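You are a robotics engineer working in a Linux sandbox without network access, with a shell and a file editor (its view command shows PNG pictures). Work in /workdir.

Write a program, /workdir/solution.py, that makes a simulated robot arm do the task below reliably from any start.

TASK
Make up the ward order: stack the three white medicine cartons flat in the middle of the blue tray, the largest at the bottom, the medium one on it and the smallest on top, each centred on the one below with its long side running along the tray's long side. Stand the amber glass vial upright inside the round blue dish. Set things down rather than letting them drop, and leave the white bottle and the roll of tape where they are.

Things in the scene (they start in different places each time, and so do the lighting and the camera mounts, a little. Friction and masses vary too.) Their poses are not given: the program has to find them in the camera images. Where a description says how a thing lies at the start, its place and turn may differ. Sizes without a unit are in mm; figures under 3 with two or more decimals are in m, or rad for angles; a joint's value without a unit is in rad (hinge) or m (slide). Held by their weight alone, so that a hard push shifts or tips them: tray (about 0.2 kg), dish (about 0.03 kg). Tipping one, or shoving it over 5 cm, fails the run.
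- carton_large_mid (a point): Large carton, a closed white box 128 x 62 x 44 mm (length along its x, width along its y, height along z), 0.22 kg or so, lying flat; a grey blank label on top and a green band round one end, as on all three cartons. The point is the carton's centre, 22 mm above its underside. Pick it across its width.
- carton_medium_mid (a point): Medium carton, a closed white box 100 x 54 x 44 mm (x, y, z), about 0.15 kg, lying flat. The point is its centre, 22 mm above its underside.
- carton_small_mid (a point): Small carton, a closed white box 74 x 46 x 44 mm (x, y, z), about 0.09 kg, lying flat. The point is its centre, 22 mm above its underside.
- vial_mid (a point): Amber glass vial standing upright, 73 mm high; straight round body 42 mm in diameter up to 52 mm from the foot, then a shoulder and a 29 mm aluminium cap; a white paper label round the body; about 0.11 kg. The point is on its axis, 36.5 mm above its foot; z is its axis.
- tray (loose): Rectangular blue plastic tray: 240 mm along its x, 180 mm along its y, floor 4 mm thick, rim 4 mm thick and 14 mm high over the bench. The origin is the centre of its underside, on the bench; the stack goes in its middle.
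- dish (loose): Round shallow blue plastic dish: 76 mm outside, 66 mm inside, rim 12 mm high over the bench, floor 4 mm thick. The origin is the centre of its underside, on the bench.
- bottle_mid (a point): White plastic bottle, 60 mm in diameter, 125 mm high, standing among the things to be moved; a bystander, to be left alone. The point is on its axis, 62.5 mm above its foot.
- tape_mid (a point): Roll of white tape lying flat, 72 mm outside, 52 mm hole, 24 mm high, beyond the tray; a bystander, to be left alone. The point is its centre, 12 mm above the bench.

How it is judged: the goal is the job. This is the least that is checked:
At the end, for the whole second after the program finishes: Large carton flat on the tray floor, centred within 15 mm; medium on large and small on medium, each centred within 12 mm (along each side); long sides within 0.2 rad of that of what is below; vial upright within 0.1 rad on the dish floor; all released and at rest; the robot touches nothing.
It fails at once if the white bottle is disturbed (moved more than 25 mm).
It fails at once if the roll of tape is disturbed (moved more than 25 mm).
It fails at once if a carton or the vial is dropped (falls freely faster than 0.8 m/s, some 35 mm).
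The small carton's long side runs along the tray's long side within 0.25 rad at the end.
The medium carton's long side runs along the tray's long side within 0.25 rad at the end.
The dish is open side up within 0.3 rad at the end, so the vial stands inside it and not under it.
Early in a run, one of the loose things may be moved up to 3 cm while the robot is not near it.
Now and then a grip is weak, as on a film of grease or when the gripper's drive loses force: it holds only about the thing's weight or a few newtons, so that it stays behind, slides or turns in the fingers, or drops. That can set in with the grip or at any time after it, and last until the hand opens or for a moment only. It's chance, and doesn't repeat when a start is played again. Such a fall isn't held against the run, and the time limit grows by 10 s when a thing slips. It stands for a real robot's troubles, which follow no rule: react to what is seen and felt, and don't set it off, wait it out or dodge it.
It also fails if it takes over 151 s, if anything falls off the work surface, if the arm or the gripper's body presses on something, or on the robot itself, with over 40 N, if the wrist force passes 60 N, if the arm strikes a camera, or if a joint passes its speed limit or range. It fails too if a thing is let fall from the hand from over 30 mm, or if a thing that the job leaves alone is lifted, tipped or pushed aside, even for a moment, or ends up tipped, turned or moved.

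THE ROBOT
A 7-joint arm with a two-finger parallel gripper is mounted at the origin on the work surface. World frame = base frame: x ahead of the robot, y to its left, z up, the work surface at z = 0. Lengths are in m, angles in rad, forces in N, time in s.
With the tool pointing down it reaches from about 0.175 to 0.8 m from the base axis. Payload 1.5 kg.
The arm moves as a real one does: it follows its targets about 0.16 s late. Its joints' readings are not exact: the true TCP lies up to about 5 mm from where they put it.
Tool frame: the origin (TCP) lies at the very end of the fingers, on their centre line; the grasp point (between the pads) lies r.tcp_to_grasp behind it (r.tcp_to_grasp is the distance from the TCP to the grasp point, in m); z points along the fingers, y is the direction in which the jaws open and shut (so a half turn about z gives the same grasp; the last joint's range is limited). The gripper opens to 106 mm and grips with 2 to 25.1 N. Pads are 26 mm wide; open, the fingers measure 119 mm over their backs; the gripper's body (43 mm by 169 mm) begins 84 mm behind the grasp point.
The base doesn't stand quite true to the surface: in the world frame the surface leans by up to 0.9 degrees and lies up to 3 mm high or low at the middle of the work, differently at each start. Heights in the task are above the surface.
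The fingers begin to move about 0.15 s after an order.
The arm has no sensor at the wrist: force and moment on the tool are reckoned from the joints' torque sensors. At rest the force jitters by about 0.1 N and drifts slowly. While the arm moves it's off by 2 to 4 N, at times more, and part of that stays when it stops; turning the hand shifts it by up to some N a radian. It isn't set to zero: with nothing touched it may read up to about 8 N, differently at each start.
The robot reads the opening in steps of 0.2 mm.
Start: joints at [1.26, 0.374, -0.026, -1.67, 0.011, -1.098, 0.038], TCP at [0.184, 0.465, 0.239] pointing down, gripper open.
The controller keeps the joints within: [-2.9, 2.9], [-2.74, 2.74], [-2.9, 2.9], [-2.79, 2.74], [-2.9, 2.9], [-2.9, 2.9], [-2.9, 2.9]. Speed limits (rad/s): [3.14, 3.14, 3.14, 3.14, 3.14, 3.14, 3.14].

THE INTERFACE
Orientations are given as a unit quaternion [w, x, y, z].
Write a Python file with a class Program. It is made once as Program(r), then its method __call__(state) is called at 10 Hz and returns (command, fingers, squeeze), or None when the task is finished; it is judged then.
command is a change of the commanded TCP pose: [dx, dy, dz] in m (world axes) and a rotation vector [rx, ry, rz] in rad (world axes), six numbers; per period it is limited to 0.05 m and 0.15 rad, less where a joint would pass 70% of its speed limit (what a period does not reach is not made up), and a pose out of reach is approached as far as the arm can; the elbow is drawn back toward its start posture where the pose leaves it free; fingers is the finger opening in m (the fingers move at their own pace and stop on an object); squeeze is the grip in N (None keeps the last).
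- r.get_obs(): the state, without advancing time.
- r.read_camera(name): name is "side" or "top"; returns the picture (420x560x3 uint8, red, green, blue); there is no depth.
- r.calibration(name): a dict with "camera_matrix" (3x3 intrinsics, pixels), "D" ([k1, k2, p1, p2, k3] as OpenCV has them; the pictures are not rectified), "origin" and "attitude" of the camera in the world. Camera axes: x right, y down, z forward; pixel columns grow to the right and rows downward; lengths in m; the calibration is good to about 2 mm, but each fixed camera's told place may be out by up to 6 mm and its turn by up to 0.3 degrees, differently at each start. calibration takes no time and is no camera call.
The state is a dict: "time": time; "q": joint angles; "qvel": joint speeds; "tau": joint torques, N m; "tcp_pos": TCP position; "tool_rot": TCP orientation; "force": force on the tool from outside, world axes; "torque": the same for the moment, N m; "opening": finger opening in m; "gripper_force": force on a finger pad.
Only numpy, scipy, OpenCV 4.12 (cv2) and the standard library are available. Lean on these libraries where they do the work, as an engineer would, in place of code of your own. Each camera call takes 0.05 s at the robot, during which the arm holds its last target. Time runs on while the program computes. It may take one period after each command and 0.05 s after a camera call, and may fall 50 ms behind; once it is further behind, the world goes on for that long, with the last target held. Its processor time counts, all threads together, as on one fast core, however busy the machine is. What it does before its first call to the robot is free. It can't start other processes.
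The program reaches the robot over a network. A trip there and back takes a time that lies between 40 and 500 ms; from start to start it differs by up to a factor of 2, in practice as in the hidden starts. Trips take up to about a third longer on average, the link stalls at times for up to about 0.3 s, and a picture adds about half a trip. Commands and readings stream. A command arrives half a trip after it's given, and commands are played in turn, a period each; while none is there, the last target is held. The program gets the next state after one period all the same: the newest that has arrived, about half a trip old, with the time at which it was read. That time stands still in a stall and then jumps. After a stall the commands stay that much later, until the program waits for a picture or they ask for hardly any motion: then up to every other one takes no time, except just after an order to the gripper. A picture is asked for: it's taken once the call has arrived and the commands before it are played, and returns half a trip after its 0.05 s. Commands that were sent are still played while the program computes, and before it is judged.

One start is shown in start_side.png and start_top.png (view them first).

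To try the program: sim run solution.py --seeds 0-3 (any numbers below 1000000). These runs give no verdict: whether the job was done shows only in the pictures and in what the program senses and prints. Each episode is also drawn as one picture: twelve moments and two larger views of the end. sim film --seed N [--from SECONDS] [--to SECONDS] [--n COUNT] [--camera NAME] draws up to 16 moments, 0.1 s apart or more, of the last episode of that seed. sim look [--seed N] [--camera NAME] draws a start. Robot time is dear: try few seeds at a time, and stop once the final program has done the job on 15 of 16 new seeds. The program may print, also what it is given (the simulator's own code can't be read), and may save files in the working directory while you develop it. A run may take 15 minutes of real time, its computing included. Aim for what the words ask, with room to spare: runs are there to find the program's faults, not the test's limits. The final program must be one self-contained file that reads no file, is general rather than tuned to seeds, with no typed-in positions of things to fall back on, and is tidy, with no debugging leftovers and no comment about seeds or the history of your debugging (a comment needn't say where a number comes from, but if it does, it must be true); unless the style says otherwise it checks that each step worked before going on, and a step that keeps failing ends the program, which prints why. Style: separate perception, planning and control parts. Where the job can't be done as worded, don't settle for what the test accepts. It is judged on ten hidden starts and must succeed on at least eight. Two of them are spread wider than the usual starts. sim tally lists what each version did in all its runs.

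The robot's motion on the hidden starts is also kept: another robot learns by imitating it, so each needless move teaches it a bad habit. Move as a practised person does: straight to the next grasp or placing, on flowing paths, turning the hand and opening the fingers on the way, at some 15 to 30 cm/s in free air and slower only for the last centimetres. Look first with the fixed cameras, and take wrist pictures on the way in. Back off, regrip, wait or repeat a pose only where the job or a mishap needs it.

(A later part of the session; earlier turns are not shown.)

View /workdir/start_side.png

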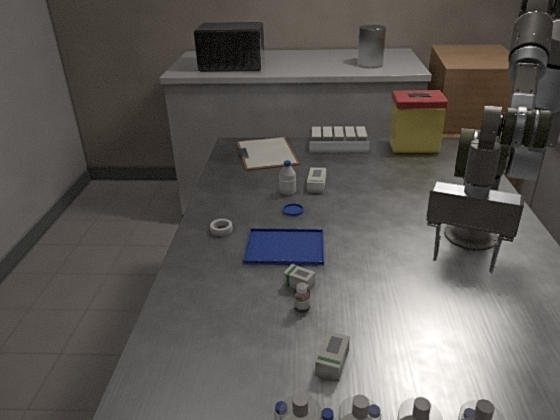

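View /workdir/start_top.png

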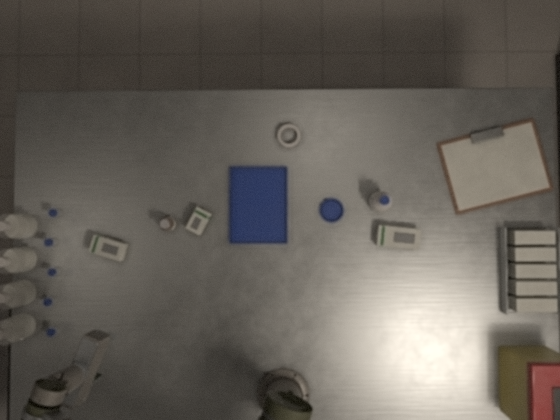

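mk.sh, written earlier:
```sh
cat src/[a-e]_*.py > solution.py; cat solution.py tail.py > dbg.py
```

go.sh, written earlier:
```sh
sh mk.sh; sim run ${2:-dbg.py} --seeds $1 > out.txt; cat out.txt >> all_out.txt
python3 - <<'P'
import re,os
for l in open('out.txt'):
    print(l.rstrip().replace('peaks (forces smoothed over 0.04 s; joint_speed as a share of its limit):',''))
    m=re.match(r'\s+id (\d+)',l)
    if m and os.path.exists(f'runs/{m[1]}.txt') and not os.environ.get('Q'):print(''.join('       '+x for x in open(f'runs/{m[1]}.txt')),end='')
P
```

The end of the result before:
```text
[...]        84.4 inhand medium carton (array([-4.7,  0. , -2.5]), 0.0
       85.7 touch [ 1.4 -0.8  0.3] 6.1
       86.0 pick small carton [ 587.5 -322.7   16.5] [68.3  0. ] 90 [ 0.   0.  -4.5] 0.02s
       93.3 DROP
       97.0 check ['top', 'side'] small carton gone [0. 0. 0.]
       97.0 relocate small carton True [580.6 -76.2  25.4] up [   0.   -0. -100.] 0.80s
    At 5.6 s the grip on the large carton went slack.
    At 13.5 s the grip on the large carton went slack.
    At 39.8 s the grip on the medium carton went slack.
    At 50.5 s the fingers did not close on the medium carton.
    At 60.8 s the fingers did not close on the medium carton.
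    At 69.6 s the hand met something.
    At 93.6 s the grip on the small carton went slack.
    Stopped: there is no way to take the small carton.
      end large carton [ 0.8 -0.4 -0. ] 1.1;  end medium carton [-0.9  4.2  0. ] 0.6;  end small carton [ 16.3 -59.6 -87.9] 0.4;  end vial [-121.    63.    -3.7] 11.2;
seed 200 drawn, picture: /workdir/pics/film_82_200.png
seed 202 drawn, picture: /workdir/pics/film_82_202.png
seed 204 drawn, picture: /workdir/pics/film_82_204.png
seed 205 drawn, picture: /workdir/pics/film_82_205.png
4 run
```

```bash
cd /workdir && sh mk.sh; wc -l solution.py src/*; cat src/a_head.py src/b_vision.py; cat go.sh tail.py
```

```bash
cd /workdir && cat src/c_scene.py
```

```bash
cd /workdir && cat src/d_plan.py
```

```bash
cd /workdir && cat src/e_ctrl.py; sim tally
```

```text
  1629 solution.py
   111 src/a_head.py
   350 src/b_vision.py
   403 src/c_scene.py
   337 src/d_plan.py
   428 src/e_ctrl.py
  3258 total
"""Make up the ward order: stack three cartons in the tray, stand the vial in the dish.

The file has three parts:
  perception  fits edge models of the things to the two fixed cameras' pictures,
  planning    chooses grasps and smooth paths that clear everything else,
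  control     streams the motions, feels for contact and checks each step.
"""
import heapq
import itertools
from collections import Counter, deque
from dataclasses import dataclass, replace

import cv2
import numpy as np
from scipy.interpolate import BSpline
from scipy.optimize import least_squares
from scipy.spatial import KDTree
from scipy.spatial.transform import Rotation

cv2.setNumThreads(1)

UP = np.array([0.0, 0.0, 1.0])
PERIOD = 0.1


def rotation(rotvec):
    return cv2.Rodrigues(np.asarray(rotvec, float))[0]


def rotvec(matrix):
    return Rotation.from_matrix(matrix).as_rotvec()


def from_quaternion(wxyz):
    return Rotation.from_quat(wxyz, scalar_first=True).as_matrix()


def wrap(angle, period=2 * np.pi):
    return (angle + period / 2) % period - period / 2


def unit(v):
    return v / np.maximum(np.linalg.norm(v, axis=-1, keepdims=True), 1e-9)


@dataclass(frozen=True)
class Pose:
    p: np.ndarray
    R: np.ndarray

    @staticmethod
    def level(p, yaw=0.0):
        return Pose(np.array(p, float), rotation(UP * yaw))

    @property
    def yaw(self):
        return np.arctan2(self.R[1, 0], self.R[0, 0])

    def apply(self, points):
        return points @ self.R.T + self.p

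    def inverse(self):
        return Pose(-self.R.T @ self.p, self.R.T)

    def __matmul__(self, other):
        return Pose(self.apply(other.p), self.R @ other.R)

    def moved(self, shift, turn=(0, 0, 0)):
        """Shifted, and turned about its own origin, along world axes."""
        return Pose(self.p + shift, rotation(turn) @ self.R)


def close(a, b, distance, angle):
    return np.linalg.norm(a.p - b.p) <= distance and np.linalg.norm(rotvec(a.R @ b.R.T)) <= angle


@dataclass(frozen=True)
class Block:
    """A box in the world, given by its centre's pose and its half sizes."""

    pose: Pose
    half: np.ndarray


# The hand in the tool frame: x across the pads, y along the jaws, z along the fingers.
MAX_OPENING = 0.106
PAD_WIDTH = 0.026
FINGER_THICKNESS = 0.0065
FINGER_LENGTH = 0.0955
HOUSING_SIZE = (0.043, 0.169, 0.069)
HOUSING = Pose.level([0, 0, -0.136])
WRIST_LENGTH = 0.31


def hand_blocks(opening):
    """Centres and half sizes of the two fingers, the gripper's body and the wrist, in the tool frame."""
    y = (opening + FINGER_THICKNESS) / 2
    finger = np.array([PAD_WIDTH, FINGER_THICKNESS, FINGER_LENGTH]) / 2
    body = np.array([HOUSING_SIZE[0], HOUSING_SIZE[1], 0.075]) / 2
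    centres = np.array([[0, y, -finger[2]], [0, -y, -finger[2]], [0, 0, -FINGER_LENGTH - body[2]], [0, 0, -0.21]])
    return centres, np.array([finger, finger, body, [0.03, 0.03, 0.04]])


class Failure(Exception):
    """The job cannot be finished."""


class Mishap(Exception):
    """A step went wrong and has to be done again."""


# =============================================================================
# Perception: shapes
# =============================================================================

# Pictures are turned into four channels of log colour, which lighting only offsets.
CHANNELS = np.array([[1 / 3, 1 / 3, 1 / 3], [-0.5, 1, -0.5], [-0.5, -0.5, 1], [1, -1, 0]], np.float32)
LIGHT, GREEN, BLUE, AMBER = np.eye(4)
PLASTIC = BLUE - 0.25 * LIGHT  # in glare, blue plastic shows as dark rather than blue
AXES = np.eye(3)


class Edges:
    """Points on the edges that a shape shows to an eye, in the shape's own frame.

    Each has a tangent, a direction toward one side of the edge, the colour that side
    has more of (channel weights), and whether the sign of that step can be relied on.
    """

    SPACING = 0.007

    def __init__(self, eye):
        self.eye = eye
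        self.rows = []

    def add(self, points, tangents, side, colour, signed):
        rows = np.empty((len(points), 14))
        rows[:, :3], rows[:, 3:6], rows[:, 6:9], rows[:, 9:13], rows[:, 13] = points, tangents, side, colour, signed
        self.rows.append(rows)

    def line(self, middle, half_span, side, colour, signed=True):
        n = max(2, round(2 * np.linalg.norm(half_span) / self.SPACING))
        self.add(middle + np.outer((2 * np.arange(n) + 1) / n - 1, half_span), unit(half_span), side, colour, signed)

    def box(self, half, colour, signed=True, silhouette=False):
        for i, j, k in ((0, 1, 2), (1, 2, 0), (2, 0, 1)):
            for a, b in itertools.product((-1, 1), repeat=2):
                faces_seen = int(a * self.eye[i] > half[i]) + int(b * self.eye[j] > half[j])
                if faces_seen == 1 or (faces_seen == 2 and not silhouette):
                    middle = half * (a * AXES[i] + b * AXES[j])
                    self.line(middle, half * AXES[k], -np.sign(middle), colour, signed)

    def circle(self, radius, z, part, colour, signed=True, side=None):
        """The "near" or "far" half, or "all", of a circle round z. The side is the inside unless given."""
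        angle = np.linspace(0, 2 * np.pi, max(28, round(2 * np.pi * radius / self.SPACING)), endpoint=False)
        out = np.stack([np.cos(angle), np.sin(angle), 0 * angle], 1)
        facing = out @ unit(self.eye * [1, 1, 0])
        out = out[{"near": facing > 0.1, "far": facing < 0.1, "all": facing < 2}[part]]
        self.add(radius * out + z * UP, out[:, [1, 0, 2]] * [-1, 1, 0], -out if side is None else side, colour, signed)

    def flanks(self, radius, low, high, colour, signed=True):
        """The two straight outlines of a cylinder round z."""
        across = unit(self.eye[[1, 0, 2]] * [-1, 1, 0])
        for out in (across, -across):
            self.line(radius * out + (low + high) / 2 * UP, (high - low) / 2 * UP, -out, colour, signed)

    def cylinder(self, radius, low, high, colour, signed=True):
        above = self.eye[2] > 0
        self.circle(radius, high if above else low, "far", colour, signed)
        self.circle(radius, low if above else high, "near", colour, signed)

    def arrays(self):
        return np.split(np.vstack(self.rows), [3, 6, 9, 13], axis=1)


class Box:
    """A box-shaped thing. Like all shapes it has its origin at its centre."""

    round = False
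    min_score = 1.2

    def __init__(self, name, size):
        self.name = name
        self.half = np.array(size) / 2

    def edges(self, eye):
        edges = Edges(eye)
        edges.box(self.half, LIGHT, signed=False)
        return edges

    def surface(self):
        """Points on the outside, for clearance checks."""
        grid = np.stack(np.meshgrid(*[np.linspace(-1, 1, int(h / 0.007) + 2) for h in self.half]), -1).reshape(-1, 3)
        return grid[np.abs(grid).max(axis=1) == 1] * self.half


class Carton(Box):
    BAND_FROM_END = 0.014
    BAND_WIDTH = 0.008

    @property
    def band(self):
        return self.half[0] - self.BAND_FROM_END

    def edges(self, eye):
        edges = super().edges(eye)
        for face, along in ((1, 2), (2, 1)):
            # The band runs over the top and both sides, but not the underside.
            if (abs(eye[1]), eye[2])[face - 1] > self.half[face] + 0.25 * np.linalg.norm(eye):
                for sign in (-1, 1):
                    middle = np.sign(eye) * self.half * AXES[face] + (self.band + sign * self.BAND_WIDTH / 2) * AXES[0]
                    edges.line(middle, self.half * AXES[along], -sign * AXES[0], GREEN - 0.5 * LIGHT)
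        if eye[2] > self.half[2] + 0.25 * np.linalg.norm(eye):
            centre, label = self.half * [-0.24, 0, 1], 0.48 * self.half
            for sign, k in itertools.product((-1, 1), (0, 1)):
                edges.line(centre + sign * label * AXES[k], label * AXES[1 - k], -sign * AXES[k], -LIGHT)
        return edges


class Tray(Box):
    def edges(self, eye):
        edges = Edges(eye)
        edges.box(self.half, PLASTIC, silhouette=True)
        return edges

    def surface(self):
        points = super().surface()
        return points[(points[:, 2] > 0) & (np.abs(points[:, :2]) == self.half[:2]).any(axis=1)]


class Round:
    """A thing that is round about its z axis, given by (radius, height over its foot) pairs."""

    round = True
    min_score = 1.2

    def __init__(self, name, profile):
        self.name = name
        radius, height = np.max(profile, axis=0)
        self.half = np.array([radius, radius, height / 2])
        self.profile = np.array(profile) - [0, height / 2]

    def surface(self):
        angle = np.linspace(0, 2 * np.pi, 14, endpoint=False)
        rings = np.vstack([self.profile, self.profile[-1] * [0.4, 1]])
        return np.vstack([np.stack([r * np.cos(angle), r * np.sin(angle), z + 0 * angle], 1) for r, z in rings])


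class Dish(Round):
    def edges(self, eye):
        edges = Edges(eye)
        edges.cylinder(self.half[0], -self.half[2], self.half[2], PLASTIC)
        return edges


class Tape(Round):
    HOLE_RADIUS = 0.026

    def edges(self, eye):
        edges = Edges(eye)
        edges.cylinder(self.half[0], -self.half[2], self.half[2], LIGHT, signed=False)
        edges.circle(self.HOLE_RADIUS, self.half[2], "all", -LIGHT)
        return edges


class Bottle(Round):
    def edges(self, eye):
        edges = Edges(eye)
        (radius, foot), (_, shoulder), _, (cap_radius, neck), (_, top) = self.profile[[0, 2, 3, 4, 5]]
        edges.cylinder(cap_radius, neck, top, BLUE)
        edges.circle(radius, foot, "near", LIGHT, signed=False)
        edges.flanks(radius, foot, shoulder, LIGHT, signed=False)
        return edges


class Vial(Round):
    min_score = 0.9
    LABEL = (0.011, 0.041)

    def edges(self, eye):
        edges = Edges(eye)
        (radius, foot), _, (_, shoulder), (cap_radius, neck), (_, top) = self.profile
        low, high = foot + np.array(self.LABEL)
        glass = 1.5 * AMBER - 0.5 * LIGHT
        elevation = unit(eye)[2]
        edges.circle(radius, high, "near", glass, side=UP)
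        if elevation > 0.85:
            edges.cylinder(cap_radius, top - 0.004, top, -glass)
            edges.circle(radius, shoulder, "far", glass)
        elif elevation < -0.7:
            edges.circle(radius, foot, "far", glass)
            edges.circle(radius, low, "near", glass, side=-UP)
        else:
            edges.circle(cap_radius, neck, "near", glass, side=-UP)
            edges.circle(radius, low, "near", glass, side=-UP)
            edges.circle(radius, foot, "near", glass, side=UP)
            edges.flanks(radius, high, shoulder + 0.004, glass)
            edges.flanks(radius, low, high, LIGHT, signed=False)
        return edges


CARTONS = [Carton("large carton", (0.128, 0.062, 0.044)),
           Carton("medium carton", (0.100, 0.054, 0.044)),
           Carton("small carton", (0.074, 0.046, 0.044))]
VIAL = Vial("vial", [(0.021, 0), (0.021, 0.026), (0.021, 0.052), (0.0145, 0.061), (0.0145, 0.073)])
TRAY = Tray("tray", (0.240, 0.180, 0.014))
DISH = Dish("dish", [(0.038, 0), (0.038, 0.012)])
BOTTLE = Bottle("bottle", [(0.03, 0), (0.03, 0.04), (0.03, 0.082), (0.024, 0.098), (0.014, 0.111), (0.014, 0.125)])
TAPE = Tape("tape", [(0.036, 0), (0.036, 0.024)])
GRIPPER = Box("gripper", HOUSING_SIZE)
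FLOOR = 0.004  # thickness of the tray's and the dish's floor


# =============================================================================
# Perception: fitting a shape to pictures
# =============================================================================

class Camera:
    """Pinhole model of a fixed camera, for undistorted pictures."""

    def __init__(self, calibration, size=(560, 420)):
        self.K = np.array(calibration["camera_matrix"], float)
        self.maps = cv2.initUndistortRectifyMap(self.K, np.array(calibration["D"], float), None, self.K, size,
                                                cv2.CV_32FC1)
        self.size = np.array(size)
        self.told = Pose(np.array(calibration["origin"], float), from_quaternion(calibration["attitude"]))
        self.pose = self.told

    def project(self, points):
        q = (points - self.pose.p) @ (self.pose.R @ self.K.T)
        return q[..., :2] / q[..., 2:]

    def locate(self, pixels, height):
        """The points at a given height that appear at these pixels."""
        rays = np.insert(np.asarray(pixels, float), 2, 1, axis=-1) @ (self.pose.R @ np.linalg.inv(self.K)).T
        return self.pose.p + rays * (np.asarray(height)[..., None] - self.pose.p[2]) / rays[..., 2:]

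    def sees(self, points, blocks):
        """Which points lie in the picture with none of the blocks in front of them."""
        pixels = self.project(points)
        seen = ((pixels > 2) & (pixels < self.size - 3)).all(axis=1)
        if blocks:
            turns = np.array([b.pose.R for b in blocks])
            half = np.array([b.half for b in blocks])[:, None]
            start = (points - np.array([b.pose.p for b in blocks])[:, None]) @ turns
            rays = unit(self.pose.p - points) @ turns + 1e-9
            a, b = (-half - start) / rays, (half - start) / rays
            enter, leave = np.minimum(a, b).max(axis=2), np.maximum(a, b).min(axis=2)
            seen &= ~(leave > np.maximum(enter, 0.004)).any(axis=0)
        return seen


class Picture:
    def __init__(self, camera, rgb):
        self.camera = camera
        log = cv2.log(cv2.remap(rgb, *camera.maps, cv2.INTER_LINEAR, borderMode=cv2.BORDER_REPLICATE) + np.float32(8))
        self.channels = cv2.GaussianBlur(cv2.transform(log, CHANNELS), (3, 3), 0.6)
        self.gradients = [cv2.Sobel(self.channels, -1, *d, scale=1 / 8) for d in ((1, 0), (0, 1))]

    def channel(self, colour):
        return cv2.transform(self.channels, colour[None])

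    def blobs(self, colour, threshold, width):
        """Outlines of patches, up to a width in pixels, that have more of a colour than their surroundings."""
        excess = cv2.morphologyEx(self.channel(colour), cv2.MORPH_TOPHAT, np.ones((width, width), np.uint8))
        contours, _ = cv2.findContours((excess > threshold).astype(np.uint8), cv2.RETR_LIST, cv2.CHAIN_APPROX_NONE)
        return [c[:, 0] for c in contours if len(c) >= 6]

    def circles(self, colour, radius):
        """Centres of round outlines in a colour of about a radius in pixels, the clearest first."""
        channel = self.channel(colour)
        grey = np.clip(128 + 100 * (channel - channel.mean()), 0, 255).astype(np.uint8)
        found = cv2.HoughCircles(grey, cv2.HOUGH_GRADIENT, 1, 8, param1=20, param2=1.2 * radius,
                                 minRadius=int(0.7 * radius), maxRadius=int(1.15 * radius) + 1)
        return np.empty((0, 2)) if found is None else found[0, :, :2] - 0.5


class Probe:
    """A shape's visible edges laid over one picture, to be tried at small steps from a pose."""

    CONTRAST = 0.02  # colour step per pixel above which an edge counts only logarithmically

    def __init__(self, picture, shape, pose, blocks):
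        self.gradients = picture.gradients
        camera = picture.camera
        points, *marks = shape.edges(pose.inverse().apply(camera.pose.p)).arrays()
        seen = camera.sees(pose.apply(points), blocks)
        self.count, self.share = seen.sum(), seen.mean()
        world = pose.apply(points[seen])
        tangents, side, colour, signed = (m[seen] for m in marks)
        pixels = camera.project(world)

        def image_of(direction):
            return (camera.project(world + 1e-4 * direction) - pixels) / 1e-4

        normal = unit(image_of(tangents @ pose.R.T))[:, ::-1] * [1, -1]
        normal *= np.sign(np.sum(normal * image_of(side @ pose.R.T), axis=1, keepdims=True))
        flow = np.concatenate([image_of(AXES[:, None]), image_of(np.cross(AXES[:, None], world - pose.p))])
        self.pixels, self.flow = pixels.astype(np.float32), flow.astype(np.float32)
        self.weights = (normal.T[..., None] * colour / self.CONTRAST).astype(np.float32)
        self.signed = signed[:, 0] > 0

    def responses(self, steps, coarse):
        """Edge strength for each step (shift and turn along world axes) and edge point."""
        use = slice(None, None, 1 + self.count // 50 if coarse else 1)
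        at = np.tensordot(steps.astype(np.float32), self.flow[:, use], 1) + self.pixels[use]
        interpolation = cv2.INTER_LINEAR if coarse else cv2.INTER_CUBIC
        step = sum(np.einsum("snc,nc->sn", cv2.remap(g, at, None, interpolation), w[use])
                   for g, w in zip(self.gradients, self.weights))
        return np.arcsinh(np.where(self.signed[use], step, np.abs(step)))


@dataclass(frozen=True)
class Fit:
    pose: Pose
    score: float  # mean edge strength
    share: float  # how much of the shape was in view, summed over the pictures
    count: int  # edge points in view

    def merit(self):
        """The evidence in all, for choosing between poses that show different edges."""
        return (self.score - 0.8) * self.count


def fit(pictures, shape, pose, search, blocks=(), refine=True):
    """The pose at which a shape best matches the pictures, within a search of (step, count) pairs."""
    axes = np.array([step for step, _ in search])
    for coarse in (True, False)[:1 + refine]:
        probes = [p for p in (Probe(picture, shape, pose, blocks) for picture in pictures) if p.share > 0.2]
        if not probes:
            return Fit(pose, 0.0, 0.0, 0)
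        if coarse:
            grids = [[np.arange(-n, n + 1) for _, n in search]]
        else:
            grids = [[[-size, 0, size]] * len(axes) for size in (0.6, 0.4, 0.25, 0.15, 0.08)]
        best = np.zeros(6)
        for grid in grids:
            steps = best + np.stack(np.meshgrid(*grid), -1).reshape(-1, len(axes)) @ axes
            scores = np.average([p.responses(steps, coarse).mean(axis=1) for p in probes], 0,
                                [p.share for p in probes])
            best = steps[scores.argmax()]
        pose = pose.moved(best[:3], best[3:])
    return Fit(pose, float(scores.max()), sum(p.share for p in probes), sum(p.count for p in probes))


def shifting(direction, reach, step=0.004):
    return [(np.r_[step * direction, 0, 0, 0], round(reach / step))]


def turning(axis, reach, step=0.09):
    return [(np.r_[0, 0, 0, step * axis], round(reach / step))]


def on_bench(shape, pose, reach, turn=0.1):
    """The search for a thing that may have slid and turned on its support."""
    search = shifting(AXES[0], reach) + shifting(AXES[1], reach)
    if shape.round and pose.R[2, 2] > 0.9:
        return search
    return search + turning(UP, turn, min(0.1, 0.006 / shape.half.max()))


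sh mk.sh; sim run ${2:-dbg.py} --seeds $1 > out.txt; cat out.txt >> all_out.txt
python3 - <<'P'
import re,os
for l in open('out.txt'):
    print(l.rstrip().replace('peaks (forces smoothed over 0.04 s; joint_speed as a share of its limit):',''))
    m=re.match(r'\s+id (\d+)',l)
    if m and os.path.exists(f'runs/{m[1]}.txt') and not os.environ.get('Q'):print(''.join('       '+x for x in open(f'runs/{m[1]}.txt')),end='')
P


import pickle as _pk, time as _t, os as _os
_P=Program
np.set_printoptions(precision=1,suppress=True,linewidth=200)
class Program(_P):
    def __init__(s,r):
        super().__init__(r);s.L=[];s.I=[];s.E=[];s.cal={n:r.calibration(n) for n in('top','side')}
        s.id='%d'%(abs(s.cal['top']['origin'][0])*1e7%1e5);print('id',s.id)
        sc=s.scene;show=sc.show
        def sh(im,tool,op,g=None):
            if im:s.I.append(dict(t=s.arm.state['time'],im=im,tool=(tool.p,tool.R),op=op,poses={k.name:(p.p,p.R) for k,p in sc.poses.items()},err=sc.survey.errors.copy(),grip=s.arm.grip and (s.arm.grip.shape.name,s.arm.grip.in_hand.p,s.arm.grip.in_hand.R)))
            show(im,tool,op,g)
        sc.show=sh;ck=sc.check
        def c(shape):
            p=sc.poses[shape];st,q=ck(shape)
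            if st!='still':s.ev('check',list(sc.pictures),shape.name,st,(q.p-p.p)*1e3)
            return st,q
        sc.check=c;sih=sc.sight_in_hand
        def h(shape):
            e=sc.held[shape];q=sih(shape);s.ev('inhand',shape.name,None if q is None else ((q.p-e.p)@sc.tool.R*1e3,float(np.degrees(rotvec(q.R@e.R.T)@sc.tool.R)[1].round(1)),'lag',(sc.tool.p-s.arm.target.p)@sc.tool.R*1e3));return q
        rl=sc.relocate
        def rr(shape,near):
            t=_t.process_time();ok=rl(shape,near);q=sc.poses.get(shape);s.ev('relocate',shape.name,ok,q.p*1e3,'up',q.R[2]*100,'%.2fs'%(_t.process_time()-t));return ok
        sc.relocate=rr
        sc.sight_in_hand=h;pk=s.planner.pick
        def p(*a):
            t=_t.process_time();k=pk(*a);s.ev('pick',a[0].name,(k.stance[:3]*1e3),np.degrees(k.stance[3:]),round(k.opening*1e3),k.grip.in_hand.p*1e3,'%.2fs'%(_t.process_time()-t));return k
        s.planner.pick=p;lw=s.arm.lower_until_touch
        def l(e,*a):
            r=yield from lw(e,*a);s.ev('touch',((s.arm.tool.p-e[:3])*1e3),round(s.arm.forces[-1][2]-np.median(s.arm.forces,0)[2],1));return r
        s.arm.lower_until_touch=l
    def ev(s,*a): s.E.append('%.1f '%s.arm.state['time']+' '.join(map(str,a)))
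    def __call__(s,st):
        try:o=super().__call__(st)
        except Exception:
            import traceback;traceback.print_exc();o=None
        if s.arm.grip and st['gripper_force']<14 and st['opening']>.015:s.ev('  grip %.1f %.1f z%.0f'%(st['gripper_force'],st['opening']*1e3,st['tcp_pos'][2]*1e3))
        s.L.append((st,s.arm.stance,s.arm.opening))
        if o is None:
            for k in SUPPORTS:
                try:g=s.planner.goal(k);p=s.scene.poses[k];print('  end',k.name,g.inverse().apply(p.p)*1e3,'%.1f'%np.degrees(wrap(p.yaw-g.yaw,np.pi)),end=';')
                except KeyError:pass
            print();open(f'runs/{s.id}.txt','w').write('\n'.join(s.E)+'\n')
            _pk.dump((s.cal,s.L,s.I),open(f'runs/{s.id}.pkl','wb'))
        return o
```

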